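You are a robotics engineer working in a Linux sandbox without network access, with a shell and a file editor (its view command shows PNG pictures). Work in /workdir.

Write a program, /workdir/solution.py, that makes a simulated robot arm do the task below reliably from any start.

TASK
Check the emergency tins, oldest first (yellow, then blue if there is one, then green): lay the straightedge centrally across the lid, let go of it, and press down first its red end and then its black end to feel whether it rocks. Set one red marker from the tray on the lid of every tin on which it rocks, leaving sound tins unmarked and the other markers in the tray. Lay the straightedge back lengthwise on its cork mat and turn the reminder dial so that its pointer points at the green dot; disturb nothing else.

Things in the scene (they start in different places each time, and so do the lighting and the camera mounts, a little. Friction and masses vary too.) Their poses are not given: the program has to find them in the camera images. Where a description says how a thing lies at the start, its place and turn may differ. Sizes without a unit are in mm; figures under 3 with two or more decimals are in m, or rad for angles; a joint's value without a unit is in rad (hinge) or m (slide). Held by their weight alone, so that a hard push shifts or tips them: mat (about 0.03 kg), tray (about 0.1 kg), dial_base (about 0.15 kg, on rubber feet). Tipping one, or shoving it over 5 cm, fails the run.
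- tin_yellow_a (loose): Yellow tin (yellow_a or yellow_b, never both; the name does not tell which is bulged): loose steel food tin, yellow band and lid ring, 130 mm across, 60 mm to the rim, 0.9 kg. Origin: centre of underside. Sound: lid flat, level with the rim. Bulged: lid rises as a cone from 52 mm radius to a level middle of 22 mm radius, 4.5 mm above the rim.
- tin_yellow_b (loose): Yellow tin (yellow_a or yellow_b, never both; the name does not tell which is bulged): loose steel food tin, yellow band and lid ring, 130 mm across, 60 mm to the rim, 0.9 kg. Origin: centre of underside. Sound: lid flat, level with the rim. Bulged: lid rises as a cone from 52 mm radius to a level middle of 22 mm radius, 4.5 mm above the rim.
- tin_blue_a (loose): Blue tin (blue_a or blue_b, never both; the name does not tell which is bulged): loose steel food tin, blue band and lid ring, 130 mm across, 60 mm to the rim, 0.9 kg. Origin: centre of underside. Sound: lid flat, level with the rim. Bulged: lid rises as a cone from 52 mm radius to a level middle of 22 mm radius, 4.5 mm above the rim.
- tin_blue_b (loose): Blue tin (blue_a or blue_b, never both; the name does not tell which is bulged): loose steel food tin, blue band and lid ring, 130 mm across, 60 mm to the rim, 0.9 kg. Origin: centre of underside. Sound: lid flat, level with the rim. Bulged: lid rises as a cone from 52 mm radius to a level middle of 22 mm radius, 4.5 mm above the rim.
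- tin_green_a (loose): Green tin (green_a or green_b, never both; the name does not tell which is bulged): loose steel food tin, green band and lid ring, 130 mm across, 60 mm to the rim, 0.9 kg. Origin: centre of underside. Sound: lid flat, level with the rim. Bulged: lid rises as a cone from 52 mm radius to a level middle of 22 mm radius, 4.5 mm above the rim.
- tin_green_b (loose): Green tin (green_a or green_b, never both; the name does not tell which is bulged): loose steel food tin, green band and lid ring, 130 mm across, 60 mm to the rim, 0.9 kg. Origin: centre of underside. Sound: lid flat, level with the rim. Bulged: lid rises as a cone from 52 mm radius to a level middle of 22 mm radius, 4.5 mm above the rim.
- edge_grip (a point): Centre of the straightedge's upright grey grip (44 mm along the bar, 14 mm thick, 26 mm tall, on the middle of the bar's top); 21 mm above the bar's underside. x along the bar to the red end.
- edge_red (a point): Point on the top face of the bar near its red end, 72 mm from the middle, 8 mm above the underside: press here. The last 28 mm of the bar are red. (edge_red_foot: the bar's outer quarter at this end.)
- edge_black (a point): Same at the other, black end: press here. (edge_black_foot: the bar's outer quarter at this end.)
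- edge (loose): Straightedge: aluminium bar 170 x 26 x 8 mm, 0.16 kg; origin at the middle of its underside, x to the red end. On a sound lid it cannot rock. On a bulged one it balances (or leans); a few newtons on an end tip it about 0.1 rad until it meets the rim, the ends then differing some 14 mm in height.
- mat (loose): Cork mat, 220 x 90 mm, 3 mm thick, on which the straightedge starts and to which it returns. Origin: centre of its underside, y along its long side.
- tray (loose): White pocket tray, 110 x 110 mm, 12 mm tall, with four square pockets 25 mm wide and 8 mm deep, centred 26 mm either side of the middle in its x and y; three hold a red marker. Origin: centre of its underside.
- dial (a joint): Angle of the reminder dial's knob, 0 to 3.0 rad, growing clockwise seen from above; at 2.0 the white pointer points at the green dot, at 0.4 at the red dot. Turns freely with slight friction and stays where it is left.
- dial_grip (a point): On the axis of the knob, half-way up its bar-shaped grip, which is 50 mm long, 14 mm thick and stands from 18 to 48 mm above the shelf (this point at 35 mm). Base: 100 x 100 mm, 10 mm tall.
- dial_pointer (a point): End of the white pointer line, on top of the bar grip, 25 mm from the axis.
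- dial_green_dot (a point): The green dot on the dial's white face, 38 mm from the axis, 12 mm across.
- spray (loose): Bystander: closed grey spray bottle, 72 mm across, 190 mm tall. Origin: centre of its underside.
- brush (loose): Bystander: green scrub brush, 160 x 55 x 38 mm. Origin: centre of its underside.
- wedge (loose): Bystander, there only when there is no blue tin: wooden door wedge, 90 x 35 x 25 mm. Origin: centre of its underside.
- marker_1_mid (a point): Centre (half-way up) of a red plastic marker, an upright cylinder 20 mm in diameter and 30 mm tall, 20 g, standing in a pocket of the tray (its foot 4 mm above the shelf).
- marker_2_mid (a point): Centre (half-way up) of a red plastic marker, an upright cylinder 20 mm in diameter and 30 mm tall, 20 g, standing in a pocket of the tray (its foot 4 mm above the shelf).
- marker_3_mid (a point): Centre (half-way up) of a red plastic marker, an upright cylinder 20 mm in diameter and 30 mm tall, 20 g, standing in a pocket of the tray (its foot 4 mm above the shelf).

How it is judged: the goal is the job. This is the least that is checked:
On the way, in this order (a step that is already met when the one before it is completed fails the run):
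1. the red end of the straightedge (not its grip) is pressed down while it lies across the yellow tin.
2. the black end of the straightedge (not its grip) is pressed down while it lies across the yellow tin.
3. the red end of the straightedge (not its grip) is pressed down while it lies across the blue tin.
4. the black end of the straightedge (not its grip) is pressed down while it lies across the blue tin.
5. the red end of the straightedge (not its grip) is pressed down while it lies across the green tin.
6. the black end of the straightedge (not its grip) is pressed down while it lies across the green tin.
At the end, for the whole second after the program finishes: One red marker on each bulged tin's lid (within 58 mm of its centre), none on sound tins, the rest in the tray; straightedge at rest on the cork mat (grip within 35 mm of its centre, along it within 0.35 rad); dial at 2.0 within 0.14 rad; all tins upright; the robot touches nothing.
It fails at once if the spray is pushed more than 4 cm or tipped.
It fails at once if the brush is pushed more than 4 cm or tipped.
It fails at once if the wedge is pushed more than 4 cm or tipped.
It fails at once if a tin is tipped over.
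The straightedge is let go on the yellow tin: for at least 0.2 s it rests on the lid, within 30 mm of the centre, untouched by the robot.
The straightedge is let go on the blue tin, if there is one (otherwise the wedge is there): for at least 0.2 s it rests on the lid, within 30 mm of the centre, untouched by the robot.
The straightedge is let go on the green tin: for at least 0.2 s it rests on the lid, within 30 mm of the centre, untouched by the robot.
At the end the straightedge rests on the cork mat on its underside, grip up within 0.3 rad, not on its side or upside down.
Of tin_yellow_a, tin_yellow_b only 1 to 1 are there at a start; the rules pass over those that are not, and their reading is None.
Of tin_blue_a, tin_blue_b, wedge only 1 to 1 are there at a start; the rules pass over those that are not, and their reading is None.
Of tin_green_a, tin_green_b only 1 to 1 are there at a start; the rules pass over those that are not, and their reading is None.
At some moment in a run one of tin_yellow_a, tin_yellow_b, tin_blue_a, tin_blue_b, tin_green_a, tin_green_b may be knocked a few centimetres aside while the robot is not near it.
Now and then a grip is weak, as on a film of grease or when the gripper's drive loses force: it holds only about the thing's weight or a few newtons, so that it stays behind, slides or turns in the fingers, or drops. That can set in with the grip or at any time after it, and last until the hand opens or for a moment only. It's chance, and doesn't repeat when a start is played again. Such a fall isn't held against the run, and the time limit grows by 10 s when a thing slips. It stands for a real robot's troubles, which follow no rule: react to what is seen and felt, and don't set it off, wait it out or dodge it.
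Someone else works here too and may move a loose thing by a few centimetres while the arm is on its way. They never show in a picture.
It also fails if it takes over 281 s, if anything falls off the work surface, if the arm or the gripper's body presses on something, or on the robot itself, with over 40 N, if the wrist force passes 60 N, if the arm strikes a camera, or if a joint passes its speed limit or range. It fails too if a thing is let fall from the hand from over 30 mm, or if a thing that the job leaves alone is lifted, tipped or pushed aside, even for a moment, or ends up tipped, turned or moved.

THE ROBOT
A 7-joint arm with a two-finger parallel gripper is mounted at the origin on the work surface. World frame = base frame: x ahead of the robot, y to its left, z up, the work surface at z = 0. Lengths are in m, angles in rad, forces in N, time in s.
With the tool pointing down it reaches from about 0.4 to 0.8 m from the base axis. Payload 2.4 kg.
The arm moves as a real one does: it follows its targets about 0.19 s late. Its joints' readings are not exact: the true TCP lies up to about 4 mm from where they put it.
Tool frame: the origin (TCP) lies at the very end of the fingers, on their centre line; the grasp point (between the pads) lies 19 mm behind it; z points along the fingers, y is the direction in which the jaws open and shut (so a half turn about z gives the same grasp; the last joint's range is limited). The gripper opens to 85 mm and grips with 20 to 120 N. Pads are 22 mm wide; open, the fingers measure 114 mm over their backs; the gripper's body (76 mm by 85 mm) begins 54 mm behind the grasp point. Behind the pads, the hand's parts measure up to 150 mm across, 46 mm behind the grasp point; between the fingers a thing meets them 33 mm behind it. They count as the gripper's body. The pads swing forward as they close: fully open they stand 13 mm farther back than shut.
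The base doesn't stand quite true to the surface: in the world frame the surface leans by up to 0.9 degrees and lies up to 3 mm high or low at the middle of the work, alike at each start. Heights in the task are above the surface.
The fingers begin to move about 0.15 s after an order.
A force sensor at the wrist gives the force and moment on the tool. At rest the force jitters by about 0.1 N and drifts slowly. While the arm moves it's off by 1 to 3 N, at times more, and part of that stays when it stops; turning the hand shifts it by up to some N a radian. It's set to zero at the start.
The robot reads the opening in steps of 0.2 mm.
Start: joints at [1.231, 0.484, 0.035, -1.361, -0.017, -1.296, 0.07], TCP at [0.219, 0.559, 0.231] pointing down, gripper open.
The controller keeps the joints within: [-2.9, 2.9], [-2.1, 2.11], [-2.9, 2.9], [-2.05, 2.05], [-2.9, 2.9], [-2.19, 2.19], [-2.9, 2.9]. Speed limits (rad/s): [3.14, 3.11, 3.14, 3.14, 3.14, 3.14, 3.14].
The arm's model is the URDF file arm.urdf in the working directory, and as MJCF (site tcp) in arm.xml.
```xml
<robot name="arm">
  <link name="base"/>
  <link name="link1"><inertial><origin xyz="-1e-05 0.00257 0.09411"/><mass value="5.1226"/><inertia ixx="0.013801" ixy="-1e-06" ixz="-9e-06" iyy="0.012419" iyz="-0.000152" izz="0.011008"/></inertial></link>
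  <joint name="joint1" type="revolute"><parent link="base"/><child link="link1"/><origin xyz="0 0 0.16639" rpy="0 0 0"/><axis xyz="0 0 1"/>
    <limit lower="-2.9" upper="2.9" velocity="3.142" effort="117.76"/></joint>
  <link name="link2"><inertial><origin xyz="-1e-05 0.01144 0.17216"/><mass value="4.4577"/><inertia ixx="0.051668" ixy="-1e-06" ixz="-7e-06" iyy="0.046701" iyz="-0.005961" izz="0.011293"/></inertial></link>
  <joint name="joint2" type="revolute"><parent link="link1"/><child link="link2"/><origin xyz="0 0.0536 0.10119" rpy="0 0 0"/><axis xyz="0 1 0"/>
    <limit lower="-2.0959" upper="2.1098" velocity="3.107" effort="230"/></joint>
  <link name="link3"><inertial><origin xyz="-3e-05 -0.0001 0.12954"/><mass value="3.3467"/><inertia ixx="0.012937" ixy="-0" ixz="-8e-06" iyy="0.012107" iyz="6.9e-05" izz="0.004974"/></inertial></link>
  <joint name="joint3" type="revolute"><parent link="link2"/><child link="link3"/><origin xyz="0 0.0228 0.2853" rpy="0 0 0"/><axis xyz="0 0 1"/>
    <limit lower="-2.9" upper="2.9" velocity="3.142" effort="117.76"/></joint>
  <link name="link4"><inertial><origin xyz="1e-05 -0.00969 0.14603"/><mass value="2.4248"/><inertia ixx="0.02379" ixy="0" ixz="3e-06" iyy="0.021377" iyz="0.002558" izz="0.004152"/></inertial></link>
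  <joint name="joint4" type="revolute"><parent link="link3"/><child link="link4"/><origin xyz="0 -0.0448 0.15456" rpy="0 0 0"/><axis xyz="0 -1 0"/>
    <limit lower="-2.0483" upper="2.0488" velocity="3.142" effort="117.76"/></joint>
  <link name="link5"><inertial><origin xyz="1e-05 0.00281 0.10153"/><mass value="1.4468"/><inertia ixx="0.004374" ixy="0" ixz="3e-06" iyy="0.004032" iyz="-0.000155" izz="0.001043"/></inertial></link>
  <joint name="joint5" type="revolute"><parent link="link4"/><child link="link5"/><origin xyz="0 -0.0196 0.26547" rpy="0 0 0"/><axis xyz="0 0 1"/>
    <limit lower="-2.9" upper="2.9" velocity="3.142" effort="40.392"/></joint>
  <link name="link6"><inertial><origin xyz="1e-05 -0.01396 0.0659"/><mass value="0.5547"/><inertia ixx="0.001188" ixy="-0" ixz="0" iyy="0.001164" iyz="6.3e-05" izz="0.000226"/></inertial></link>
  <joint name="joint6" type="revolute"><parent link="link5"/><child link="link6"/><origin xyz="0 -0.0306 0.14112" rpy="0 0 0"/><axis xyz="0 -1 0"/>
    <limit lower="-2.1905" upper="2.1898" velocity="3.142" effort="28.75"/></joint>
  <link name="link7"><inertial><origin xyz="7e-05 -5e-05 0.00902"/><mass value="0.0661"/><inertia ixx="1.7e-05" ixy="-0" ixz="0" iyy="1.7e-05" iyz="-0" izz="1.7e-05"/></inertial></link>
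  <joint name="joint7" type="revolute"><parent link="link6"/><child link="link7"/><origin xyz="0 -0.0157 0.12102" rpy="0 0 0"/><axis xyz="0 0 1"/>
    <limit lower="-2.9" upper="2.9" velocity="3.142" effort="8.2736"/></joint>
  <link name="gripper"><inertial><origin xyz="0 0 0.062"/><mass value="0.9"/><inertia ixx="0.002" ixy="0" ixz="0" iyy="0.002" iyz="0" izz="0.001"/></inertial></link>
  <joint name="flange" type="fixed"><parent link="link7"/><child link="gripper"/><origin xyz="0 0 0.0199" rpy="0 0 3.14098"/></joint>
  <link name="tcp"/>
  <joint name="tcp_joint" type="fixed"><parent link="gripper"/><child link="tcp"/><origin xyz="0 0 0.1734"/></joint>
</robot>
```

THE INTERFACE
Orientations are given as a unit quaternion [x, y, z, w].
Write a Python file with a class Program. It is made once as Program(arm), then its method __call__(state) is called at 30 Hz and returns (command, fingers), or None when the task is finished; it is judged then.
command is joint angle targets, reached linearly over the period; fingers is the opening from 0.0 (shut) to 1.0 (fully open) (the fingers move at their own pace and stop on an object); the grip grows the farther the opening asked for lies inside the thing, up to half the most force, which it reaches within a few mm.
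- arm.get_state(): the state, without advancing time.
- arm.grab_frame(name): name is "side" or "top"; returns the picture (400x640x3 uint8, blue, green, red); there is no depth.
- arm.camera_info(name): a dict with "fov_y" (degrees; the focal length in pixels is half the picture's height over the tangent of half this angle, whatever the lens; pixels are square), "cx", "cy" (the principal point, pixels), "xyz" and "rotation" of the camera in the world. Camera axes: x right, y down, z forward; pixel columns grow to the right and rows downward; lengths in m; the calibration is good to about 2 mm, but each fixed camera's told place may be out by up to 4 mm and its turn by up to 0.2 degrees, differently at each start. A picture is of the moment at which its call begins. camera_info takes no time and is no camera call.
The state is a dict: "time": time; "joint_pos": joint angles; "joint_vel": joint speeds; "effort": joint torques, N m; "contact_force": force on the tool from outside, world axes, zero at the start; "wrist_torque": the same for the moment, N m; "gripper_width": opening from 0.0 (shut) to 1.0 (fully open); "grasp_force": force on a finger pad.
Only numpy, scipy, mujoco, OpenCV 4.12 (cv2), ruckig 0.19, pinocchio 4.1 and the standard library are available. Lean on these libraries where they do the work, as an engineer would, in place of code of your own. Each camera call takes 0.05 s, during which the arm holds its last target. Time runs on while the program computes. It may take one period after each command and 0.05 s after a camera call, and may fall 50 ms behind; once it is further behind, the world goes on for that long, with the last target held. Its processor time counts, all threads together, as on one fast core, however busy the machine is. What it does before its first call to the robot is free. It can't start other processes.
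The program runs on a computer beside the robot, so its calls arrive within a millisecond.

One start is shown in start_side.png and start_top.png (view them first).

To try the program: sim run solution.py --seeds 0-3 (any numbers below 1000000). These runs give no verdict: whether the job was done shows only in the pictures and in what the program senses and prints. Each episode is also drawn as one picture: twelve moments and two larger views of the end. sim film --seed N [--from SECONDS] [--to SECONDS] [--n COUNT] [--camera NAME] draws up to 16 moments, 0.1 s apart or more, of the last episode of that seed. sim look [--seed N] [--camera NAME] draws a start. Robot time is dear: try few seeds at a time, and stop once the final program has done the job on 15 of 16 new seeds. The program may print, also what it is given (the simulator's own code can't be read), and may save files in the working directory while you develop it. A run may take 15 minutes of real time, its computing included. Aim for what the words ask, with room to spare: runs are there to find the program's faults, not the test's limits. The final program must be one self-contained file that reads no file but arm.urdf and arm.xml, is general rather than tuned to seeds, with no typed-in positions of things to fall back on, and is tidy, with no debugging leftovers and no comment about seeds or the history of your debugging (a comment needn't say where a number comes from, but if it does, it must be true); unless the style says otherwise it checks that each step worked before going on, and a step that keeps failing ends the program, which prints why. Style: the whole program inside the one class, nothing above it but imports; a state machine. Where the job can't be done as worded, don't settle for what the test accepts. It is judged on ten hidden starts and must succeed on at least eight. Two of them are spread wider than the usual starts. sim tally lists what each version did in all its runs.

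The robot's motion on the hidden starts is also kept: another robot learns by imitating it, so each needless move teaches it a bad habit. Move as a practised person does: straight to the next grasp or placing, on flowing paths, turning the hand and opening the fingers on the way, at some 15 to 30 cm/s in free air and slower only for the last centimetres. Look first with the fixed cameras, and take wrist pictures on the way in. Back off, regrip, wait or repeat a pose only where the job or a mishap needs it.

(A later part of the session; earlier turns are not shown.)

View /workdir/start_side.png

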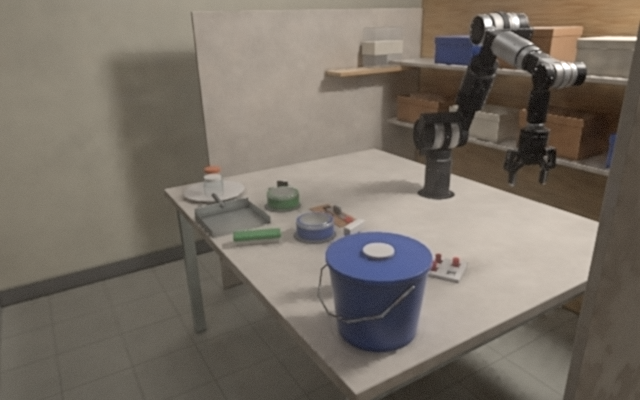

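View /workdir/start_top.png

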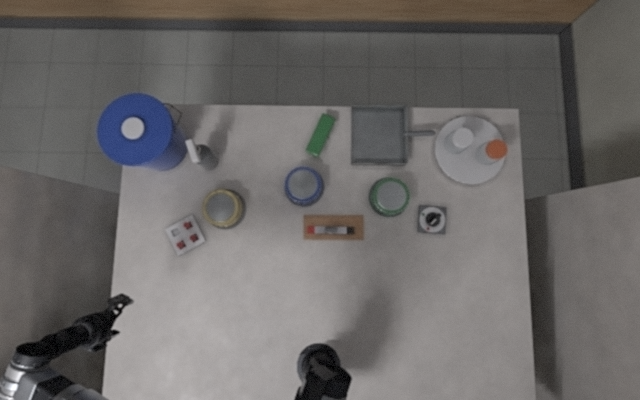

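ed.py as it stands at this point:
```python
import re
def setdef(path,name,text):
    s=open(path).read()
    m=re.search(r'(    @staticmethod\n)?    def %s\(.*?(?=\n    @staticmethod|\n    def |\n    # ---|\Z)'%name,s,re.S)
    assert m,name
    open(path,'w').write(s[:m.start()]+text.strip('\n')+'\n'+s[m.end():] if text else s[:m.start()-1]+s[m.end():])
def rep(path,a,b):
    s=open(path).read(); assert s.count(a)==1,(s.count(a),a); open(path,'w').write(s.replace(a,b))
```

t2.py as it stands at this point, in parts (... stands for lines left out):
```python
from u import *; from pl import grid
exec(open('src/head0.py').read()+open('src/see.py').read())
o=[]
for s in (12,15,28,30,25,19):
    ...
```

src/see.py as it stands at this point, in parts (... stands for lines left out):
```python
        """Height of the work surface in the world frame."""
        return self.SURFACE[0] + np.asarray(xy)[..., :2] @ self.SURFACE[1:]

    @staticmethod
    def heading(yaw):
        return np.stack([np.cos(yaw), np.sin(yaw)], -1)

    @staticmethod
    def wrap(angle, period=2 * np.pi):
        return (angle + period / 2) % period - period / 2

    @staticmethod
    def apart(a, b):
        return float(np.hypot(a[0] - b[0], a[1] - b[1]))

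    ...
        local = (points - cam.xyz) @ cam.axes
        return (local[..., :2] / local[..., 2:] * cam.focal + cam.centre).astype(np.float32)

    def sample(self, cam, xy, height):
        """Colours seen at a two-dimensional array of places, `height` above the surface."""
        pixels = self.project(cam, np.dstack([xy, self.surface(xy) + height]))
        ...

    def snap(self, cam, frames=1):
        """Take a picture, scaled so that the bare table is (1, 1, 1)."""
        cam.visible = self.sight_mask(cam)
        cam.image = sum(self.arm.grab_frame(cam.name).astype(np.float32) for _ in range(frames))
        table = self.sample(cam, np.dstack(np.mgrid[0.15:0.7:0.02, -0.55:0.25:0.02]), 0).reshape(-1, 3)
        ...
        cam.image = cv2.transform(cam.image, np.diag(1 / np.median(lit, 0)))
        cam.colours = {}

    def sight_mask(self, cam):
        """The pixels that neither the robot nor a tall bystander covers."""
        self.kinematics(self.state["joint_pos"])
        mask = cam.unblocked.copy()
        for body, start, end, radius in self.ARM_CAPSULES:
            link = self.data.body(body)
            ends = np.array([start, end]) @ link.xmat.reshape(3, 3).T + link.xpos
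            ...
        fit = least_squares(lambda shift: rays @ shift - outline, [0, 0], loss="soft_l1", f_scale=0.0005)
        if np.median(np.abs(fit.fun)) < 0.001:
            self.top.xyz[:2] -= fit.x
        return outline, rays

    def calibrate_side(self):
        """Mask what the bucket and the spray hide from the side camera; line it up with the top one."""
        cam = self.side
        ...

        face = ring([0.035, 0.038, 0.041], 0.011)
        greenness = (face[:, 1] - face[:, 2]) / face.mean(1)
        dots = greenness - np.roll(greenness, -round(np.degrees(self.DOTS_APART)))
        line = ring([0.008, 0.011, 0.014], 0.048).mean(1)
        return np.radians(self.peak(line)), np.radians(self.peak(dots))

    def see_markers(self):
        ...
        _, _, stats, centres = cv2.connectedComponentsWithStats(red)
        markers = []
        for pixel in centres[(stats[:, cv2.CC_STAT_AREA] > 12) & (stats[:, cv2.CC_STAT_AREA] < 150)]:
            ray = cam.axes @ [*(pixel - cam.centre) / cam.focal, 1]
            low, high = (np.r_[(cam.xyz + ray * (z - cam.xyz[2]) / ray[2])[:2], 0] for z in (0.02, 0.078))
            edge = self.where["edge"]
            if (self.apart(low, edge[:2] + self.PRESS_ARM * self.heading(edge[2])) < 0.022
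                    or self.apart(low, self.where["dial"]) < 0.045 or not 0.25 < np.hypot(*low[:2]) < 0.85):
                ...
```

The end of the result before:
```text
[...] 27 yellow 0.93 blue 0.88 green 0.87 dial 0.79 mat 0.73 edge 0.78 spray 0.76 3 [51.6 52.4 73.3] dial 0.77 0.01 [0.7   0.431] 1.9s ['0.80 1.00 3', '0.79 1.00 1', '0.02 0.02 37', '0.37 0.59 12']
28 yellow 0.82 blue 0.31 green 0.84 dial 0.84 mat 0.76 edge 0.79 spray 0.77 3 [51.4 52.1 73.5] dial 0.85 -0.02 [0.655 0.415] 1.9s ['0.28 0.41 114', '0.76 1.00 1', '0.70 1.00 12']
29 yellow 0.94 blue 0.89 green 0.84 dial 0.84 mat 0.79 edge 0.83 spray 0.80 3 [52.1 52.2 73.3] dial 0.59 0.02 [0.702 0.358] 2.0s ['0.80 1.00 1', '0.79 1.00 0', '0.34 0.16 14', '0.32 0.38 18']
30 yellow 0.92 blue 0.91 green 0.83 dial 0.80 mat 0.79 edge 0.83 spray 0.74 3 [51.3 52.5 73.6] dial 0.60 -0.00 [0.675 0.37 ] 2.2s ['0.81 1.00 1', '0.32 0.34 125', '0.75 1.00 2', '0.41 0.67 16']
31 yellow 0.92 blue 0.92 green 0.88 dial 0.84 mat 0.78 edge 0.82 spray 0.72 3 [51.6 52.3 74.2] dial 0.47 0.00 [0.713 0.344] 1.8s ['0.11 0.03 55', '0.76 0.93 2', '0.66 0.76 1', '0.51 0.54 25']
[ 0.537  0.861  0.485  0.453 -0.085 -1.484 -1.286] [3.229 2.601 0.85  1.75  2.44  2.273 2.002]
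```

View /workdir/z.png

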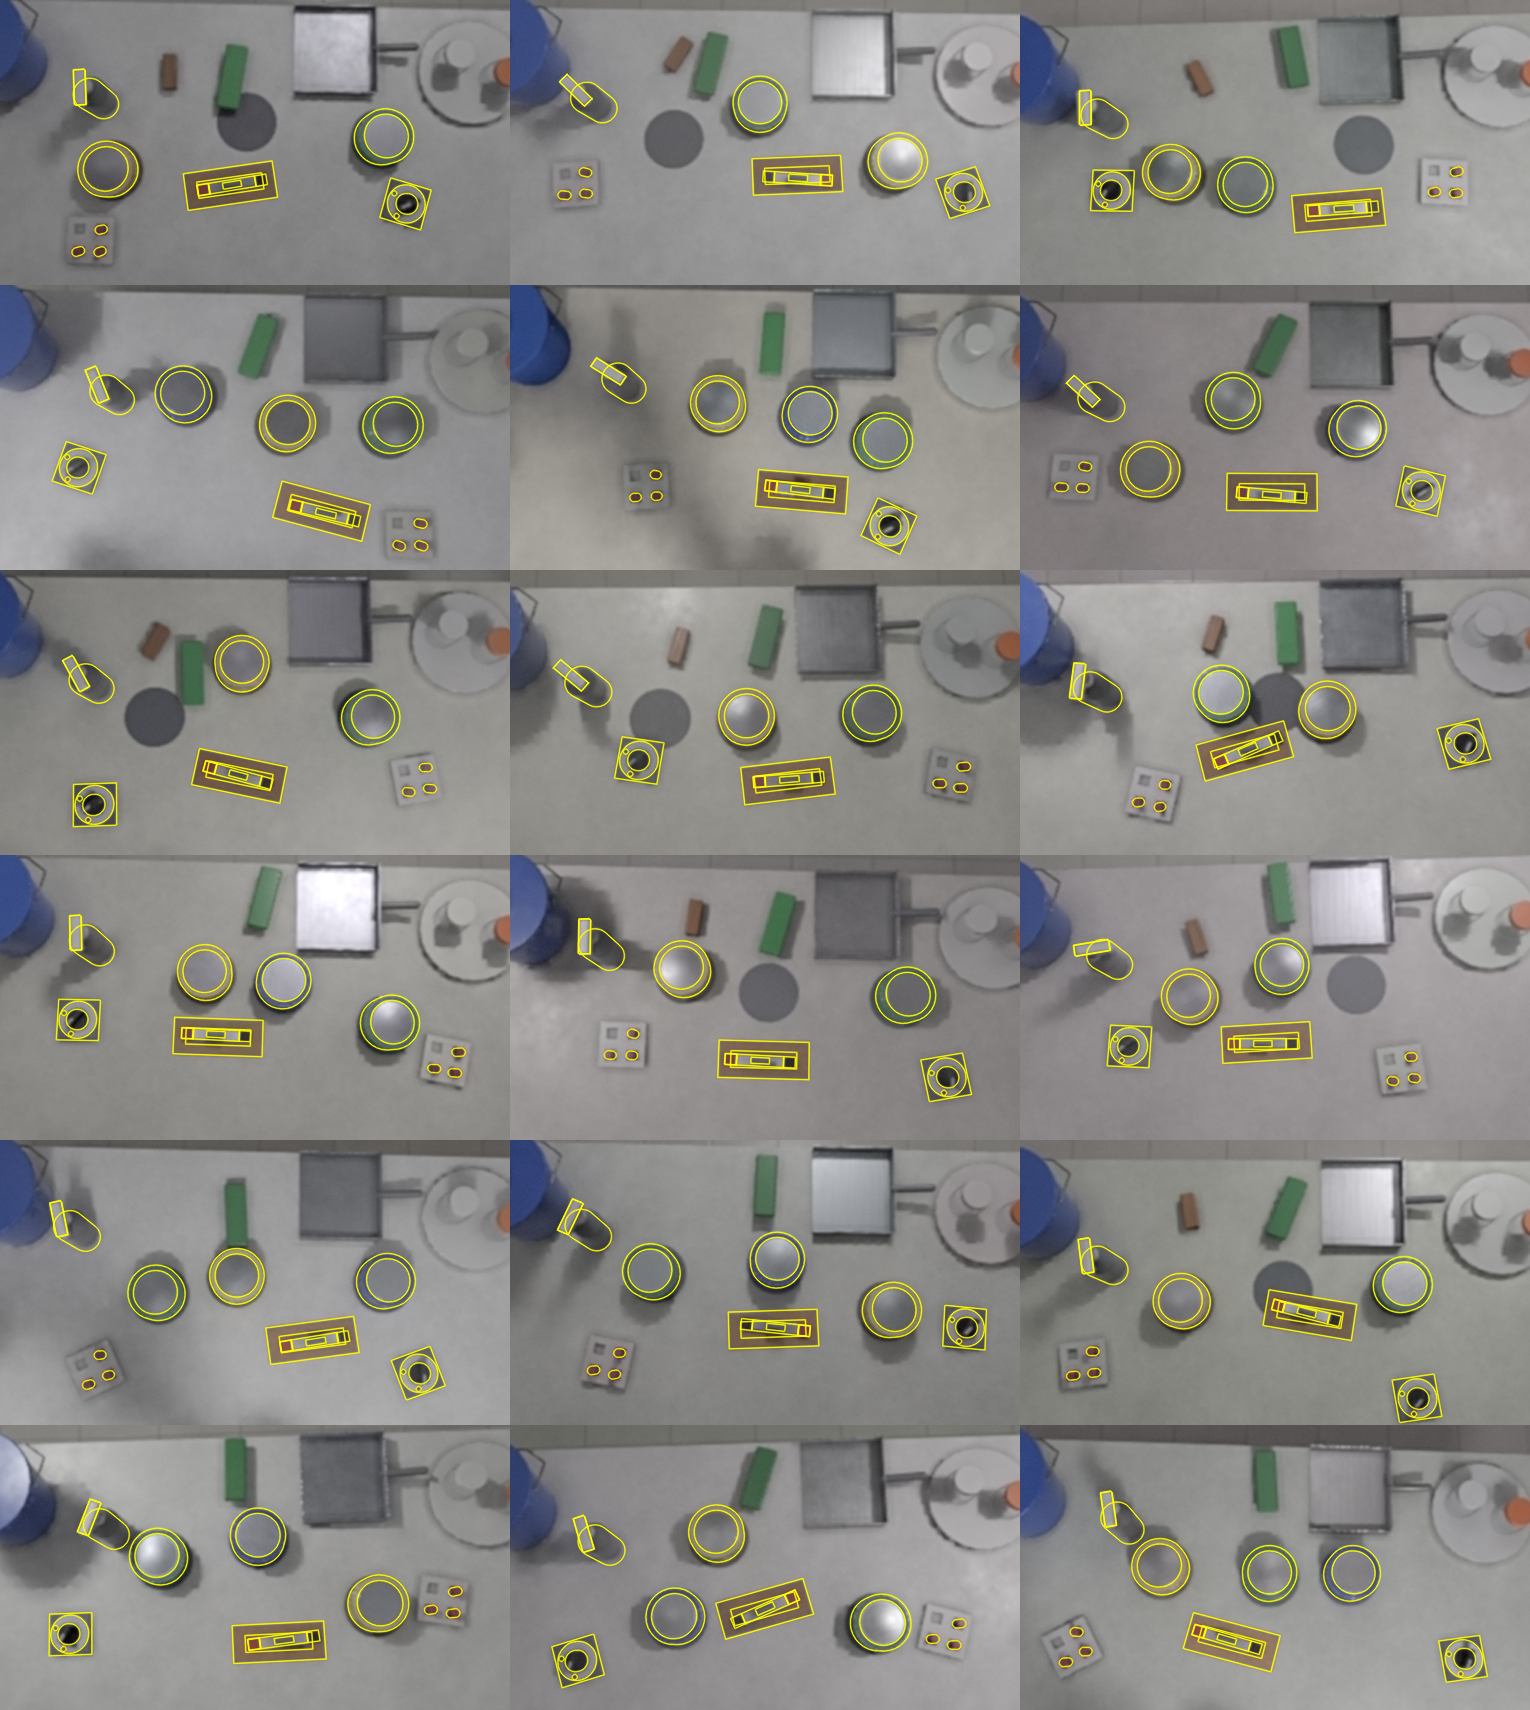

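```bash
cd /workdir; cp src/see.py src/see_side_backup.py
cat > src/head.py <<'E'
import itertools
from collections import Counter, deque
from types import SimpleNamespace

import cv2
import mujoco
import numpy as np
import ruckig
from scipy.ndimage import gaussian_filter1d
from scipy.optimize import least_squares
from scipy.spatial.distance import cdist
from scipy.spatial.transform import Rotation


class Program:
    """Test the tins with the straightedge, mark the bulged ones, and set the reminder dial.

    A state machine. Each state is a generator that yields once per control period and returns the
    next state. A state that finds something amiss raises Mishap, which leads to `recover`.

        survey -> (take_edge -> lay_edge -> press_ends) per tin -> take_edge -> return_edge
               -> (take_marker -> set_marker) per bulged tin -> turn_dial -> inspect

    A thing's pose is (x, y, yaw). The hand's pose is (x, y, height above the surface, yaw, pitch):
    the jaws close at right angles to the yaw, and the pitch is a turn about their line of closing.
    """

    class Mishap(Exception):
        """A step did not work."""

    TINS = ("yellow", "blue", "green")
    MAX_TRIES = 4

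    # Sizes and heights, m
    SURFACE = np.array([0.0059, -0.0102, -0.005])   # height at the origin, slopes in x and y; probed
    LID, BULGE, BAR, MAT, POCKET_FLOOR = 0.06, 0.0045, 0.008, 0.003, 0.004
    GRIP_WIDTH, MARKER_WIDTH = 0.014, 0.02
    PRESS_ARM = 0.072
    EDGE_HOLD, MARKER_HOLD, DIAL_HOLD = 0.014, 0.013, 0.027   # fingertips above the thing's underside
    CRUISE = 0.112
    FOOT_RADIUS = 0.0775

    # Motion
    PERIOD, CAMERA_TIME, LOOK_EVERY = 1 / 30, 0.05, 0.35
    SPEED, NEAR_SPEED, TOUCH_SPEED = 0.27, 0.055, 0.014
    ACCELERATION, JERK = 0.8, 4.0
    METRES_PER_RADIAN = 0.16
    MAX_OPENING = 0.085
    MAX_TWIST = 2.7                                 # hand's yaw relative to its bearing from the base
    SHOULDER, HAND_LENGTH, MIN_SPAN = 0.2676, 0.3143, 0.447

    # Outlines from above, as discs (along the yaw, across it, radius)
    HAND = np.array([[0, 0, 0.043], [0, 0.045, 0.024], [0, -0.045, 0.024]])
    FINGERS = np.array([[0, 0.03, 0.02], [0, -0.03, 0.02]])
    FINGERTIPS = np.array([[0, 0.026, 0.013], [0, -0.026, 0.013]])
    BAR_ENDS = np.array([[0.075, 0, 0.017], [-0.075, 0, 0.017]])

    # Seeing
    PICTURE = (400, 640)
    GREYS = ("light", "streak")
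    GOOD_FIT = 0.62
    ARM_CAPSULES = (
        ("link1", (0, 0, -0.16), (0, 0, 0.1), 0.08),
        ("link2", (0, 0, 0), (0, 0.02, 0.29), 0.085),
        ("link3", (0, 0, 0), (0, -0.02, 0.155), 0.08),
        ("link4", (0, -0.02, 0), (0, -0.02, 0.265), 0.055),
        ("link5", (0, 0, 0), (0, 0, 0.14), 0.05),
        ("link6", (0, 0.05, 0), (0, -0.02, 0), 0.045),
        ("link6", (0, -0.016, 0), (0, -0.016, 0.12), 0.04),
        ("gripper", (0, 0, 0), (0, 0, 0.07), 0.046),
        ("gripper", (0, -0.045, 0.1), (0, 0.045, 0.1), 0.028),
        ("gripper", (0, -0.025, 0.15), (0, 0.025, 0.15), 0.022))

    def __init__(self, arm):
        cv2.setNumThreads(1)
        self.arm = arm
        self.model = mujoco.MjModel.from_xml_path("arm.xml")
        self.data = mujoco.MjData(self.model)
        self.shapes = self.make_shapes()
        self.top = self.make_camera("top")
        self.side = self.make_camera("side")

        self.state = arm.get_state()
        self.joints = np.array(self.state["joint_pos"])
        self.height_error = 0.0
        position, axes = self.kinematics(self.joints)
        self.goal = np.array([*position[:2], position[2] - self.surface(position),
                              np.arctan2(axes[1, 0], axes[0, 0]), 0.0])
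        self.pose = self.goal.copy()        # as ordered now; `goal` is where the strokes will end
        self.tcp = self.goal[:3].copy()     # as measured
        self.strokes = []
        self.lead = 0.0
        self.opening = self.MAX_OPENING
        self.forces = deque(maxlen=12)
        self.held_width = None

        self.where = {}
        self.doubtful = set()               # things that were not where last seen and were not found
        self.tins = []
        self.bulged = {}                    # the verdict on each tin tested so far
        self.marked = set()
        self.stock = []                     # markers in the tray
        self.stray = None                   # a marker that got away: (pose, tin that it is on or None)
        self.edge_on = "mat"
        self.pointer = self.green_dot = None

        self.failures = Counter()
        self.activity = self.survey()

    def __call__(self, state):
        self.state = state
        position, _ = self.kinematics(state["joint_pos"])
        self.tcp = position - [0, 0, self.surface(position) + self.height_error]
        self.forces.append(np.array(state["contact_force"]))
        while self.activity:
            try:
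                next(self.activity)
                return self.advance(), self.opening / self.MAX_OPENING
            except StopIteration as end:
                self.activity = end.value() if end.value else None
            except self.Mishap as mishap:
                self.activity = self.after_mishap(mishap)
        return None
E
cat > src/states.py <<'E'

    # -------------------------------------------------------------------- states

    def after_mishap(self, mishap):
        step = self.activity.__name__
        attempt = (step, len(self.bulged), len(self.marked))
        self.failures[attempt] += 1
        self.halt()
        if self.failures[attempt] >= self.MAX_TRIES:
            print(f"Giving up: {step} failed {self.MAX_TRIES} times, lastly because {mishap}.")
            return None
        print(f"{self.state['time']:.1f} s, {step}: {mishap}.")
        return self.survey() if step == "survey" else self.recover()

    def next_tin(self):
        return next((tin for tin in self.tins if tin not in self.bulged), None)

    def unmarked(self):
        return [tin for tin in self.tins if self.bulged.get(tin) and tin not in self.marked]

    def next_job(self):
        """The state that begins what is still to do with an empty hand, or None."""
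        if self.next_tin() or self.edge_on != "mat":
            return self.take_edge
        if self.unmarked():
            return self.take_marker
        if abs(self.wrap(self.pointer - self.green_dot)) > 0.09:
            return self.turn_dial
        return None

    def survey(self):
        """Find everything while the arm is still out of the way."""
        yield
        self.snap(self.top, frames=2)
        self.calibrate_top()
        self.tins = []
        for tin in self.TINS:
            fit = self.find(tin)
            if tin != "blue" or fit.score > self.GOOD_FIT:
                self.accept(tin, fit)
                self.tins.append(tin)
        self.accept("mat", self.find("mat", np.pi / 2))
        self.accept("edge", self.search(self.top, "edge", self.where["mat"], 0.07, np.pi, self.MAT, tries=3))
        self.accept("dial", self.find("dial", np.pi))
        self.where["spray"] = self.search(self.top, "spray", self.find_bucket(), 0.36, np.pi / 2, tries=6).pose
        self.read_dial()
        self.stock = [pose for pose, _ in self.see_markers()]
        if len(self.stock) != 3:
            raise self.Mishap(f"{len(self.stock)} markers show instead of 3")
        return self.take_edge

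    def take_edge(self):
        """Grip the straightedge where it lies."""
        def aim():
            edge = self.where["edge"]
            return [*edge[:2], self.nearest_yaw(edge, edge[2])]

        over_it = self.apart(self.goal, self.where["edge"]) < self.PRESS_ARM + 0.01
        yield from self.travel(aim, None if over_it else "edge", opening=self.GRIP_WIDTH + 0.024)
        yield from self.lower(self.height_of(self.edge_on) + self.EDGE_HOLD)
        yield from self.grip(self.GRIP_WIDTH)
        self.red_side = np.pi * round((self.where["edge"][2] - self.goal[3]) / np.pi)
        self.edge_on = "hand"
        return self.lay_edge if self.next_tin() else self.return_edge

    def lay_edge(self):
        """Lay the straightedge across the next tin, turned so that both ends can be pressed, and let go."""
        tin, start = self.next_tin(), self.goal[3]
        hand = np.vstack([self.HAND + [along, 0, 0] for along in np.linspace(-1, 1, 5) * self.PRESS_ARM])

        def aim():
            place = self.where[tin]
            return self.roomiest([(*place[:2], start + turn) for turn in np.linspace(-1.6, 1.6, 33)], start,
                                 (hand, self.spray_discs(), 0.03), (self.BAR_ENDS, self.tin_discs(tin), 0.02))

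        yield from self.travel(aim, tin)
        yield from self.set_down(self.LID + self.BULGE + self.EDGE_HOLD, self.LID + self.EDGE_HOLD)
        yield from self.release_edge(tin)
        return self.press_ends

    def press_ends(self):
        """Press the red end, then the black end; go round again only if the feel is unclear."""
        tin = self.next_tin()
        gives = []
        for _ in range(3):
            for end in (1, -1):
                gives.append((yield from self.press(end)))
            if not 0.5 < np.mean(gives) < 1.0:
                break
        self.bulged[tin] = np.mean(gives) > 0.75
        print(f"The {tin} tin is {'bulged' if self.bulged[tin] else 'sound'} "
              f"(rocking resistance {np.round(gives, 2)} N).")
        return self.take_edge

    def return_edge(self):
        """Lay the straightedge lengthwise on the mat, off its middle only if a tin crowds it."""
        def aim():
            mat = self.where["mat"]
            yaw = self.nearest_yaw(mat, mat[2])
            places = [mat[:2] + aside * self.heading(yaw + np.pi / 2) for aside in (0, 0.012, -0.012)]
            return self.roomiest([(*place, yaw) for place in places], yaw, (self.FINGERS, self.tin_discs(), 0.005))

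        yield from self.travel(aim, "mat")
        yield from self.set_down(self.MAT + self.EDGE_HOLD, self.MAT + self.EDGE_HOLD)
        yield from self.release_edge("mat")
        return self.next_job() or self.inspect

    def take_marker(self):
        """Grip the marker that got away, or else the one in the tray that is easiest to reach."""
        start = self.goal.copy()

        def aim():
            markers = [self.stray[0]] if self.stray else sorted(self.stock, key=lambda m: self.apart(m, start))
            options = [(*marker[:2], start[3] + turn) for marker in markers for turn in np.linspace(-1.6, 1.6, 33)]
            return self.roomiest(options, start[3], (self.HAND, self.spray_discs(), 0.03),
                                 (self.FINGERS, self.tin_discs(self.stray and self.stray[1]), 0.015),
                                 (self.FINGERTIPS, [(*marker[:2], 0.01) for marker in self.stock], 0.014))

        yield from self.travel(aim, "markers", opening=self.MARKER_WIDTH + 0.02)
        yield from self.lower(self.POCKET_FLOOR + self.MARKER_HOLD)
        yield from self.grip(self.MARKER_WIDTH)
        self.stock = [marker for marker in self.stock if self.apart(marker, self.goal) > 0.01]
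        self.stray = None
        return self.set_marker

    def set_marker(self):
        """Stand the marker on the level middle of a bulged lid, keeping the tin nearest the dial for last."""
        tin = max(self.unmarked(), key=lambda name: self.apart(self.where[name], self.where["dial"]))
        start = self.goal[3]

        def aim():
            options = [(*self.where[tin][:2], start + turn) for turn in np.linspace(-1.6, 1.6, 33)]
            return self.roomiest(options, start, (self.HAND, self.spray_discs(), 0.03))

        height = self.height_of(tin) + self.MARKER_HOLD
        yield from self.travel(aim, tin)
        yield from self.set_down(height, height)
        yield from self.release()
        self.marked.add(tin)
        return self.next_job() or self.inspect

    def turn_dial(self):
        """Grip the knob's bar and turn until the jaws, and so the pointer, line up with the green dot."""
        def turn():
            return self.wrap(self.green_dot - self.pointer)

        def aim():
            return [*self.where["dial"][:2], self.nearest_yaw(self.where["dial"], self.pointer, turn())]

        yield from self.travel(aim, "dial", opening=self.GRIP_WIDTH + 0.022)
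        yield from self.lower(self.DIAL_HOLD)
        yield from self.grip(self.GRIP_WIDTH)
        yield from self.move(yaw=self.goal[3] + turn(), speed=0.22)
        yield from self.pause(0.2)
        yield from self.release()
        return self.inspect

    def inspect(self):
        """Withdraw, and see whether everything is as it should be."""
        yield from self.step_aside([(self.where[name], radius) for name, radius in
                                    [("dial", 0.06), ("mat", 0.1)] + [(tin, 0.05) for tin in self.tins]]
                                   + [(marker, 0.025) for marker in self.stock])
        self.take_stock()
        if not self.next_job():
            print(f"Done. Marked: {', '.join(sorted(self.marked)) or 'none'}.")
        return self.next_job()

    def recover(self):
        """Get out of the camera's way, see how things lie now, and take up the job from there."""
        yield from self.pause(0.2)
        if self.held_width is None:
            self.opening = max(self.opening, 0.03)
        yield from self.step_aside([(self.tcp, 0.14)])
        self.take_stock()
        if self.held_width is None:
            return self.next_job() or self.inspect
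        if self.edge_on == "hand":
            return self.lay_edge if self.next_tin() else self.return_edge
        return self.set_marker

    # ------------------------------------------------------------------ handling

    def height_of(self, support):
        if support in self.TINS:
            return self.LID + self.BULGE * self.bulged.get(support, 0.5)
        return self.MAT if support == "mat" else 0.0

    def width(self):
        return self.state["gripper_width"] * self.MAX_OPENING

    def grip(self, width):
        """Close on a thing of the given width."""
        self.opening = width - 0.008
        yield from self.pause(0.25)
        widths = deque(maxlen=3)
        while len(widths) < 3 or np.ptp(widths) > 0.0005:
            widths.append(self.width())
            yield
        if abs(self.width() - width) > 0.004:
            self.opening = width + 0.024
            raise self.Mishap(f"the fingers closed to {1000 * self.width():.0f} mm, not {1000 * width:.0f} mm")
        self.held_width = width

    def release(self):
        self.opening, self.held_width = self.held_width + 0.016, None
        for _ in range(45):
            if self.width() > self.opening - 0.011:
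                return
            yield
        raise self.Mishap("the fingers do not open")

    def release_edge(self, support):
        self.edge_on = support
        self.where["edge"] = np.array([*self.goal[:2], self.goal[3] + self.red_side])
        yield from self.release()

    def lower(self, height):
        """Bring the open fingers down round a thing, slowly for the last centimetres."""
        yield from self.move(height=min(height + 0.028, self.goal[2]), overlap=0.24)
        yield from self.move(height=height, speed=self.NEAR_SPEED)

    def set_down(self, highest, lowest):
        """Lower the held thing until it is felt to rest; the fingertips should then be between these heights."""
        yield from self.move(height=min(highest + 0.028, self.goal[2]), overlap=0.24)
        yield from self.move(height=highest + 0.005, speed=self.NEAR_SPEED, overlap=0.12, until_touch=True)
        if self.strokes:
            yield from self.feel_down(lowest - 0.007)

    def feel_down(self, floor):
        """Creep down to a firm stop and stay pressed on it. Returns rows of (height, force) on the way."""
        trace = []
        self.add_stroke(np.r_[self.goal[:2], floor, self.goal[3:]], self.TOUCH_SPEED)
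        while self.push() < 3.5:
            if self.tcp[2] < floor + 0.001:
                raise self.Mishap("nothing was felt below the hand")
            trace.append([self.tcp[2], *self.forces[-1]])
            self.check_hold()
            yield
        self.halt(sink=0.0004)
        return np.reshape(trace, (-1, 4))

    def press(self, end):
        """Press one end (1: red, -1: black) with the shut fingers; returns how much it resisted rocking.

        A bar that rocks meets the fingertips some 4 mm above its firm stop and, as it tips, pushes
        them up and drags them outward by about a newton each. A bar on a sound lid gives neither.
        """
        edge = self.where["edge"]
        outward = end * self.heading(edge[2])
        top = self.LID + self.BAR
        if self.apart(self.goal, edge) < 0.01:
            self.add_stroke(np.r_[edge[:2] + self.PRESS_ARM * outward, top + 0.017, self.goal[3:]], self.SPEED)
            while self.time_left() > 0.1:
                if self.apart(self.pose, edge) > 0.045:
                    self.opening = 0.0
                yield from self.guarded_tick()
        else:
            yield from self.move(height=self.CRUISE, overlap=0.4)
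            yield from self.move(xy=edge[:2] + self.PRESS_ARM * outward, overlap=0.4)
            yield from self.move(height=top + 0.017, overlap=0.12)
        trace = yield from self.feel_down(top - 0.009)
        yield from self.pause(0.25)
        above, resistance = trace[:, 0] - self.tcp[2], trace[:, 1:] @ [*outward, 1]
        rocking, free = (above > 0.0008) & (above < 0.0033), (above > 0.0058) & (above < 0.0115)
        if abs(self.tcp[2] - top) > 0.007 or free.sum() < 4:
            raise self.Mishap("the straightedge does not lie as it should")
        self.height_error += 0.5 * (self.tcp[2] - top)
        self.goal[2] -= 0.5 * (self.tcp[2] - top)
        return resistance[rocking].mean() - resistance[free].mean()

    # -------------------------------------------------------------- making room

    def tin_discs(self, but=None):
        return [(*self.where[tin][:2], 0.066) for tin in self.tins if tin != but]

    def spray_discs(self):
        return [(*self.where["spray"][:2], 0.04)]

    def twist(self, xy, yaw):
        return abs(yaw - np.arctan2(xy[1], xy[0]))

    def nearest_yaw(self, xy, yaw, then=0.0):
        """Of the yaws that give the same grasp, the nearest that leaves the wrist room to turn by `then`."""
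        yaws = self.goal[3] + self.wrap(yaw - self.goal[3], np.pi) + np.pi * np.array([0, -1, 1])
        return next(y for y in yaws if max(self.twist(xy, y), self.twist(xy, y + then)) < self.MAX_TWIST)

    def roomiest(self, options, yaw, *needs):
        """The option (x, y, yaw) that keeps the wanted gaps with the least turning from `yaw`.

        Each need is (discs that go with the hand, obstacle discs, wanted gap). An obstacle right
        under the hand is the thing to be handled and does not count.
        """
        def cost(option):
            total = abs(option[2] - yaw) + 100 * (self.twist(option, option[2]) > self.MAX_TWIST - 0.15)
            for discs, obstacles, gap in needs:
                others = np.array([disc for disc in obstacles if self.apart(disc, option) > 0.005])
                if len(others):
                    gaps = cdist(self.placed(discs, option)[:, :2], others[:, :2]) - discs[:, 2:] - others[:, 2]
                    total += 200 * max(0, gap - gaps.min())
            return total

        return min(options, key=cost)

    def detour(self, start, end):
        """The point to pass through if the straight way runs too close to the spray, else None."""
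        spray, way = self.where["spray"][:2], np.subtract(end[:2], start[:2])
        along = (spray - start[:2]) @ way / (way @ way + 1e-9)
        away = start[:2] + along * way - spray
        berth = min(0.15, self.apart(start, spray), self.apart(end, spray))
        if 0 < along < 1 and np.hypot(*away) < berth - 0.005:
            return spray + away * (berth + 0.02) / np.hypot(*away)
        return None

    def cruise_height(self, end):
        """High enough to pass over the tins and over any marker that stands on one along the way."""
        way = np.linspace(self.goal[:2], end[:2], 20)
        over_marker = any(cdist(way, [self.where[tin][:2]]).min() < 0.1 for tin in self.marked)
        return self.CRUISE + over_marker * (0.02 if self.held_width else 0.005)

    # -------------------------------------------------------------------- moving

    def kinematics(self, joints):
        self.data.qpos[:] = joints
        mujoco.mj_kinematics(self.model, self.data)
        return self.data.site_xpos[0].copy(), self.data.site_xmat[0].reshape(3, 3).copy()

    def solve(self, pose, rounds=2):
        """Joint angles for a pose of the hand, which leans inward where the elbow could fold no farther."""
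        target = pose[:3] + [0, 0, self.surface(pose) + self.height_error]
        attitude = Rotation.from_euler("xyz", [np.pi, pose[4], pose[3]])
        span = np.linalg.norm(target - attitude.apply([0, 0, self.HAND_LENGTH]) - [0, 0, self.SHOULDER])
        lean = 0.003 * np.logaddexp(0, (self.MIN_SPAN - span) / 0.003) * 1.15 / self.HAND_LENGTH
        attitude = Rotation.from_rotvec(lean * np.array([-pose[1], pose[0], 0]) / np.hypot(*pose[:2])) * attitude
        joints, jacobian = self.joints.copy(), np.zeros((7, 7))
        jacobian[6, 2] = 1                  # the third joint stays put, which keeps the elbow up
        for _ in range(rounds):
            position, axes = self.kinematics(joints)
            mujoco.mj_comPos(self.model, self.data)
            mujoco.mj_jacSite(self.model, self.data, jacobian[:3], jacobian[3:6], 0)
            error = np.r_[target - position, (attitude * Rotation.from_matrix(axes.T)).as_rotvec(), 0]
            change = np.linalg.solve(jacobian, error)
            joints += change / max(1, np.abs(change).max() / 0.4)
        return joints

    def add_stroke(self, target, speed):
        """Start a smooth straight stroke from the present goal. Strokes that overlap in time add up,
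        which rounds the corners of the path."""
        change = target - self.goal
        length = max(np.linalg.norm(change[:3]), self.METRES_PER_RADIAN * np.hypot(change[3], 2 * change[4]))
        if length > 1e-5:
            wish, profile = ruckig.InputParameter(1), ruckig.Trajectory(1)
            wish.current_position, wish.target_position = [length], [0.0]
            wish.max_velocity, wish.max_acceleration, wish.max_jerk = [speed], [self.ACCELERATION], [self.JERK]
            ruckig.Ruckig(1).calculate(wish, profile)
            self.strokes.append(SimpleNamespace(direction=change / length, profile=profile, time=0.0))
            self.goal = np.array(target)

    def advance(self):
        """Joint targets for this period."""
        for stroke in self.strokes:
            stroke.time += self.PERIOD + self.lead
        self.lead = 0.0
        self.strokes = [s for s in self.strokes if s.time < s.profile.duration]
        self.pose = self.goal - sum(s.direction * s.profile.at_time(s.time)[0][0] for s in self.strokes)
        self.joints = np.clip(self.solve(self.pose), *(self.model.jnt_range + [0.01, -0.01]).T)
        return self.joints.copy()

    def time_left(self):
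        return max((s.profile.duration - s.time for s in self.strokes), default=0.0)

    def halt(self, sink=0.0):
        """Stop where the hand really is, which is some way behind its orders."""
        self.strokes = []
        self.goal = np.r_[self.tcp - [0, 0, sink], self.pose[3:]]

    def push(self):
        """How much the upward force has just risen."""
        return self.forces[-1][2] - np.median([force[2] for force in self.forces])

    def check_hold(self):
        if self.held_width and self.width() < self.held_width - 0.005:
            self.held_width = None
            raise self.Mishap("the thing slipped out of the fingers")

    def guarded_tick(self):
        self.check_hold()
        sizes = np.linalg.norm(self.forces, axis=1)
        if sizes[-1] - np.median(sizes) > 9 and sizes[-1] > sizes[-4:].min() + 4:
            self.halt(sink=-0.002)
            raise self.Mishap("the hand met something")
        yield

    def pause(self, seconds):
        for _ in range(round(seconds / self.PERIOD)):
            yield

    def move(self, xy=None, height=None, yaw=None, pitch=None, speed=SPEED, overlap=0.0, until_touch=False):
        """Make a stroke, handing over to the next one `overlap` seconds before its end."""
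        target = self.goal.copy()
        for index, value in ((slice(2), xy), (2, height), (3, yaw), (4, pitch)):
            if value is not None:
                target[index] = value
        self.add_stroke(target, speed)
        mine = self.strokes[-1:]
        while any(s.profile.duration - s.time > overlap for s in mine):
            if until_touch and self.push() > 5:
                self.halt(sink=-0.001)
                return
            yield from self.guarded_tick()

    def travel(self, aim, watch=None, opening=None):
        """Rise and cross to above aim() = (x, y, yaw), following the watched thing if it is moved."""
        target = aim()
        height = self.cruise_height(target)
        if self.goal[2] < height:
            yield from self.move(height=height, overlap=0.3 if self.marked else 0.42)
        if opening:
            self.opening = opening
        via = self.detour(self.goal, target)
        if via is not None:
            yield from self.move(via, height, (self.goal[3] + target[2]) / 2, overlap=0.5)
        self.add_stroke(np.array([*target[:2], height, target[2], 0.0]), self.SPEED)
        while self.time_left() > 0.38:
            until = max(0.42, self.time_left() - self.LOOK_EVERY)
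            while self.time_left() > until:
                yield from self.guarded_tick()
            if not watch:
                yield from self.guarded_tick()
            elif (yield from self.glance(watch)):
                target = aim()
                self.add_stroke(np.array([*target[:2], height, target[2], 0.0]), 0.6 * self.SPEED)
        if watch in self.doubtful:
            raise self.Mishap(f"lost sight of: {watch}")

    def glance(self, watch):
        """Take a picture in passing, with the orders leading so as to bridge the camera's pause.
        Returns whether anything has been moved."""
        self.lead = self.CAMERA_TIME / 2
        yield from self.guarded_tick()
        self.snap(self.top)
        moved = [self.track(name) for name in {*self.tins, watch} - {"markers"}]
        if watch == "markers":
            moved.append(self.track_markers())
        self.lead = self.CAMERA_TIME / 2
        yield
        return any(moved)

    def step_aside(self, areas):
        """Rise and move the least that shows the top camera these areas, each (middle, radius)."""
        rim = self.heading(np.arange(8) * np.pi / 4)
        points = np.vstack([middle[:2] + radius * np.vstack([rim, rim / 2, [0, 0]]) for middle, radius in areas])
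        cols, rows = self.project(self.top, np.c_[points, np.full(len(points), 0.03)]).astype(int).T
        height, best = self.CRUISE + 0.04, (np.inf, self.goal[:2])
        for distance, direction in itertools.product((0.06, 0.12, 0.18, 0.25, 0.33, 0.42), rim):
            xy = self.goal[:2] + distance * direction
            if (0.43 < np.hypot(*xy) < 0.72 and self.apart(xy, self.where["spray"]) > 0.16
                    and self.detour(self.goal, xy) is None and self.twist(xy, self.goal[3]) < self.MAX_TWIST):
                mask = self.sight_mask(self.top, self.solve(np.r_[xy, height, self.goal[3], 0], rounds=4))
                best = min(best, (np.sum(mask[rows, cols] == 0), xy), key=lambda pair: pair[0])
                if best[0] == 0:
                    break
        yield from self.move(height=height, overlap=0.45)
        yield from self.move(best[1], pitch=0.0)
        yield from self.pause(0.2)
E
python - <<'E'
from ed import *
P='src/see.py'
setdef(P,'calibrate_side','''
    def find_bucket(self):
        """Roughly where the bucket stands, by far the largest blue thing; the spray is kept beside it."""
        blue = (self.evidence(self.top.image, "blue") > 0.1).astype(np.uint8)
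        _, _, stats, centres = cv2.connectedComponentsWithStats(blue)
        return self.unproject(self.top, centres[1 + np.argmax(stats[1:, cv2.CC_STAT_AREA])], 0.2)

    def accept(self, name, fit):
        if fit.score < self.GOOD_FIT:
            raise self.Mishap(f"not found: {name}")
        self.where[name] = fit.pose

    def track(self, name):
        """Bring a thing's pose up to date if enough of it is in view. Returns whether it has moved."""
        def good(fit):
            return fit.seen > enough and fit.score > needed * np.sqrt(fit.seen)

        enough, needed = (0.3, 0.72) if name in self.TINS else (0.55 if name == "mat" else 0.9, self.GOOD_FIT + 0.05)
        old, base = self.where[name], self.height_of(self.edge_on) if name == "edge" else 0.0
        fit = there = self.match(self.top, name, old, base)
        if not good(fit) or self.apart(fit.pose, old) > 0.008:
            fit = self.search(self.top, name, old, 0.09, 0.0 if name in self.TINS else 0.26, base)
        if not good(fit):
            if there.seen > max(enough, 0.5) and there.score < 0.5 * np.sqrt(there.seen):
                self.doubtful.add(name)
            return False
        self.doubtful.discard(name)
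        moved = self.apart(fit.pose, old) + 0.04 * abs(fit.pose[2] - old[2]) > (0.004 if fit.seen > 0.9 else 0.008)
        if moved:
            self.where[name] = fit.pose
            if name == "dial":
                self.read_dial()
        return moved

    def track_markers(self):
        """Follow the markers in the tray. Returns whether they have moved."""
        loose = [pose for pose, tin in self.see_markers() if not tin]
        if self.stray or all(any(self.apart(pose, known) < 0.004 for known in self.stock) for pose in loose):
            return False
        if len(loose) != len(self.stock):
            self.doubtful.add("markers")
            return False
        self.doubtful.discard("markers")
        self.stock = loose
        return True

    def take_stock(self):
        """With the arm at rest and out of the way, see afresh how everything lies."""
        self.snap(self.top, frames=2)
        self.doubtful.clear()
        for name in self.tins + ["mat", "dial", "edge"]:
            self.track(name)
        fit = self.match(self.top, "dial", self.where["dial"])
        if fit.seen > 0.9:
            self.accept("dial", fit)
            self.read_dial()
        self.marked = {tin for _, tin in self.see_markers() if tin}
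''')
rep(P,'''    def sample(''','''    @staticmethod
    def unproject(cam, pixel, z):
        """The pose (x, y, 0) at which a pixel's ray meets the height z."""
        ray = cam.axes @ [*(pixel - cam.centre) / cam.focal, 1]
        return np.r_[(cam.xyz + ray * (z - cam.xyz[2]) / ray[2])[:2], 0]

    def sample(''')
rep(P,'''            ray = cam.axes @ [*(pixel - cam.centre) / cam.focal, 1]
            low, high = (np.r_[(cam.xyz + ray * (z - cam.xyz[2]) / ray[2])[:2], 0] for z in (0.02, 0.078))
''','''            low, high = self.unproject(cam, pixel, 0.02), self.unproject(cam, pixel, 0.078)
''')
rep(P,'        return outline, rays\n','')
rep(P,'self.sight_mask(cam)','self.sight_mask(cam, self.state["joint_pos"])')
rep(P,'def sight_mask(self, cam)','def sight_mask(self, cam, joints)')
rep(P,'self.kinematics(self.state["joint_pos"])','self.kinematics(joints)')
rep(P,'        for body, start, end, radius in self.ARM_CAPSULES:','        carried = (("gripper", (-0.075, 0, 0.183), (0.075, 0, 0.183), 0.022),) if self.edge_on == "hand" else ()\n        for body, start, end, radius in self.ARM_CAPSULES + carried:')
rep(P,'self.DOTS_APART','1.6')
rep(P,'return np.radians(self.peak(line)), np.radians(self.peak(dots))','self.pointer, self.green_dot = np.radians([self.peak(line), self.peak(dots)])')
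setdef(P,'ramp','')
E
cat > src/dev.py <<'E'

import pickle as _pk, time as _tm, traceback as _tb
_P=Program
class Program(_P):
    def __init__(s,arm):
        s.L=[];s.FR=[];s.last=None
        class A:
            camera_info=staticmethod(arm.camera_info);get_state=staticmethod(arm.get_state)
            def grab_frame(_,n):
                f=arm.grab_frame(n);s.FR.append((n,s.state,f,dict(s.where),s.edge_on));return f
        super().__init__(A());s.info={n:arm.camera_info(n) for n in('top','side')}
        s.fn='logs/r%d.pkl'%(s.info['top']['xyz'][0]*1e8);s.fh=open(s.fn,'wb');_pk.dump(s.info,s.fh);print(s.fn)
    def flush(s):
        _pk.dump((s.L,s.FR),s.fh);s.fh.flush();s.L=[];s.FR=[]
    def hook(s): pass
    def __call__(s,st):
        t=_tm.process_time();s.hook();r=super().__call__(st)
        n=s.activity.__name__ if s.activity else 'end'
        s.L.append((n,s.pose.copy(),s.tcp.copy(),st,s.opening,_tm.process_time()-t))
        if r is None:
            s.arm.grab_frame('side')
            e=s.match(s.top,'edge',s.where['edge'],.003);m=s.match(s.top,'mat',s.where['mat'])
            print('END dial err %.3f edge-mat %.1f mm %.2f (score %.2f) edge-hand %s herr %.1f'%(s.wrap(s.pointer-s.green_dot),1e3*s.apart(e.pose,m.pose),s.wrap(e.pose[2]-m.pose[2],np.pi),e.score,np.round(1e3*(e.pose-s.rel)[:2],1),1e3*s.height_error),[(t,round(1e3*s.apart(p,s.where[t])) if t else '') for p,t in s.see_markers()])
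        if len(s.L)>5 or r is None: s.flush()
        return r
    rel=0
    def release_edge(s,sup):
        print('  rel',sup,'%.1f s z %.1f'%(s.state['time'],1e3*s.tcp[2]))
        yield from super().release_edge(sup); s.rel=s.where['edge'].copy()
    def track(s,n):
        o=s.where[n];r=super().track(n)
        if r: print('  %.1f moved'%s.state['time'],n,np.round(s.where[n]-o,3))
        return r
E
cat > build.sh <<'E'
cat src/head.py src/states.py src/see.py > solution.py; cat solution.py src/dev.py > dev.py
E
cat > go.sh <<'E'
sim run $1 --seeds $2 > run.log 2>&1; cat run.log >> all.log; grep -v '^  printed\|logs/r' run.log | sed 's/peaks (forces smoothed over 0.04 s; joint_speed as a share of its limit)//'
python - <<'F'
import re,os
for s,n in re.findall(r'seed (\d+):.*?(logs/r\d+.pkl)',open('run.log').read(),re.S): os.rename(n,'logs/s%s.pkl'%s)
F
E
cat >> u.py <<'E'
def runlog(s):
    f=open('logs/s%d.pkl'%s,'rb');info=pickle.load(f);L=[];FR=[]
    while 1:
        try: a,b=pickle.load(f)
        except Exception: break
        L+=a;FR+=b
    return info,L,FR
E
cat > t3.py <<'E'
from u import *; import time
from solution import Program
for s in range(32):
    d=load(s);p=Program(Fake(d));t=time.process_time();p(d['st']);p(d['st'])
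    print(s,p.activity.__name__,p.tins,p.where['spray'],'%.2fs'%(time.process_time()-t),'r',np.array([np.hypot(*q[:2]) for q in [p.where['dial'],p.where['edge']]+p.stock]),'%.3f'%min(p.apart(p.where[n],p.where['spray']) for n in p.tins+['dial']))
E
mkdir -p logs; sh build.sh; python t3.py
```

```text
0 take_edge ['yellow', 'blue', 'green'] [ 0.706  0.415 -0.117] 2.21s r [0.47  0.512 0.646 0.599 0.623] 0.248
1 take_edge ['yellow', 'blue', 'green'] [0.673 0.398 1.38 ] 2.27s r [0.554 0.439 0.658 0.589 0.612] 0.191
2 take_edge ['yellow', 'blue', 'green'] [0.727 0.388 1.113] 2.06s r [0.594 0.554 0.655 0.603 0.615] 0.202
3 take_edge ['yellow', 'blue', 'green'] [0.698 0.405 0.698] 2.11s r [0.52  0.45  0.685 0.638 0.661] 0.285
4 take_edge ['yellow', 'green'] [0.712 0.383 1.148] 2.33s r [0.661 0.477 0.551 0.575 0.527] 0.264
5 take_edge ['yellow', 'blue', 'green'] [ 0.725  0.349 -0.07 ] 2.27s r [0.484 0.529 0.67  0.628 0.662] 0.151
6 take_edge ['yellow', 'green'] [0.672 0.415 1.417] 2.01s r [0.61  0.512 0.65  0.577 0.611] 0.182
7 take_edge ['yellow', 'blue', 'green'] [ 0.717  0.405 -0.194] 2.08s r [0.506 0.506 0.664 0.631 0.591] 0.254
8 take_edge ['yellow', 'blue', 'green'] [ 0.724  0.412 -1.612] 2.29s r [0.565 0.524 0.639 0.599 0.566] 0.126
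9 take_edge ['yellow', 'blue', 'green'] [ 0.714  0.422 -0.127] 1.97s r [0.614 0.464 0.571 0.524 0.55 ] 0.236
10 take_edge ['yellow', 'green'] [0.686 0.369 0.573] 2.28s r [0.511 0.493 0.583 0.565 0.516] 0.279
11 take_edge ['yellow', 'blue', 'green'] [ 0.709  0.41  -0.565] 2.32s r [0.652 0.561 0.464 0.47  0.428] 0.210
12 take_edge ['yellow', 'blue', 'green'] [0.721 0.422 0.19 ] 2.33s r [0.602 0.506 0.621 0.582 0.548] 0.166
13 take_edge ['yellow', 'green'] [ 0.731  0.399 -0.07 ] 2.27s r [0.588 0.457 0.632 0.595 0.558] 0.126
14 take_edge ['yellow', 'green'] [0.682 0.361 0.078] 2.29s r [0.595 0.491 0.511 0.513 0.475] 0.166
15 take_edge ['yellow', 'green'] [0.683 0.417 0.826] 2.26s r [0.682 0.519 0.684 0.643 0.676] 0.397
16 take_edge ['yellow', 'green'] [0.684 0.413 0.055] 2.25s r [0.658 0.485 0.694 0.621 0.651] 0.168
17 take_edge ['yellow', 'blue', 'green'] [0.667 0.345 0.431] 2.48s r [0.661 0.433 0.544 0.47  0.509] 0.163
18 take_edge ['yellow', 'blue', 'green'] [0.682 0.344 1.038] 2.16s r [0.466 0.447 0.538 0.492 0.518] 0.228
19 take_edge ['yellow', 'blue', 'green'] [0.67  0.392 0.832] 2.23s r [0.596 0.453 0.682 0.683 0.645] 0.195
20 take_edge ['yellow', 'green'] [0.661 0.363 0.511] 1.95s r [0.524 0.448 0.642 0.612 0.568] 0.283
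21 take_edge ['yellow', 'green'] [0.68  0.382 0.87 ] 1.90s r [0.582 0.467 0.7   0.628 0.657] 0.199
22 take_edge ['yellow', 'green'] [ 0.655  0.418 -0.076] 2.14s r [0.693 0.526 0.514 0.517 0.477] 0.288
23 take_edge ['yellow', 'blue', 'green'] [0.706 0.384 0.076] 2.10s r [0.682 0.509 0.694 0.622 0.653] 0.179
24 take_edge ['yellow', 'green'] [0.711 0.402 0.055] 2.05s r [0.61  0.461 0.613 0.6   0.569] 0.193
25 take_edge ['yellow', 'green'] [ 0.686  0.384 -1.417] 2.18s r [0.595 0.477 0.551 0.514 0.477] 0.209
26 take_edge ['yellow', 'blue', 'green'] [0.712 0.424 0.247] 2.25s r [0.562 0.486 0.559 0.508 0.526] 0.237
27 take_edge ['yellow', 'blue', 'green'] [ 0.701  0.432 -0.388] 2.23s r [0.693 0.482 0.543 0.555 0.512] 0.177
28 take_edge ['yellow', 'green'] [0.655 0.416 0.184] 2.38s r [0.485 0.557 0.638 0.597 0.632] 0.200
29 take_edge ['yellow', 'blue', 'green'] [ 0.701  0.359 -0.354] 2.23s r [0.649 0.439 0.713 0.642 0.669] 0.134
30 take_edge ['yellow', 'blue', 'green'] [0.677 0.371 0.288] 2.18s r [0.602 0.521 0.665 0.595 0.619] 0.240
31 take_edge ['yellow', 'blue', 'green'] [0.713 0.344 0.149] 2.12s r [0.637 0.454 0.641 0.59  0.607] 0.134
```

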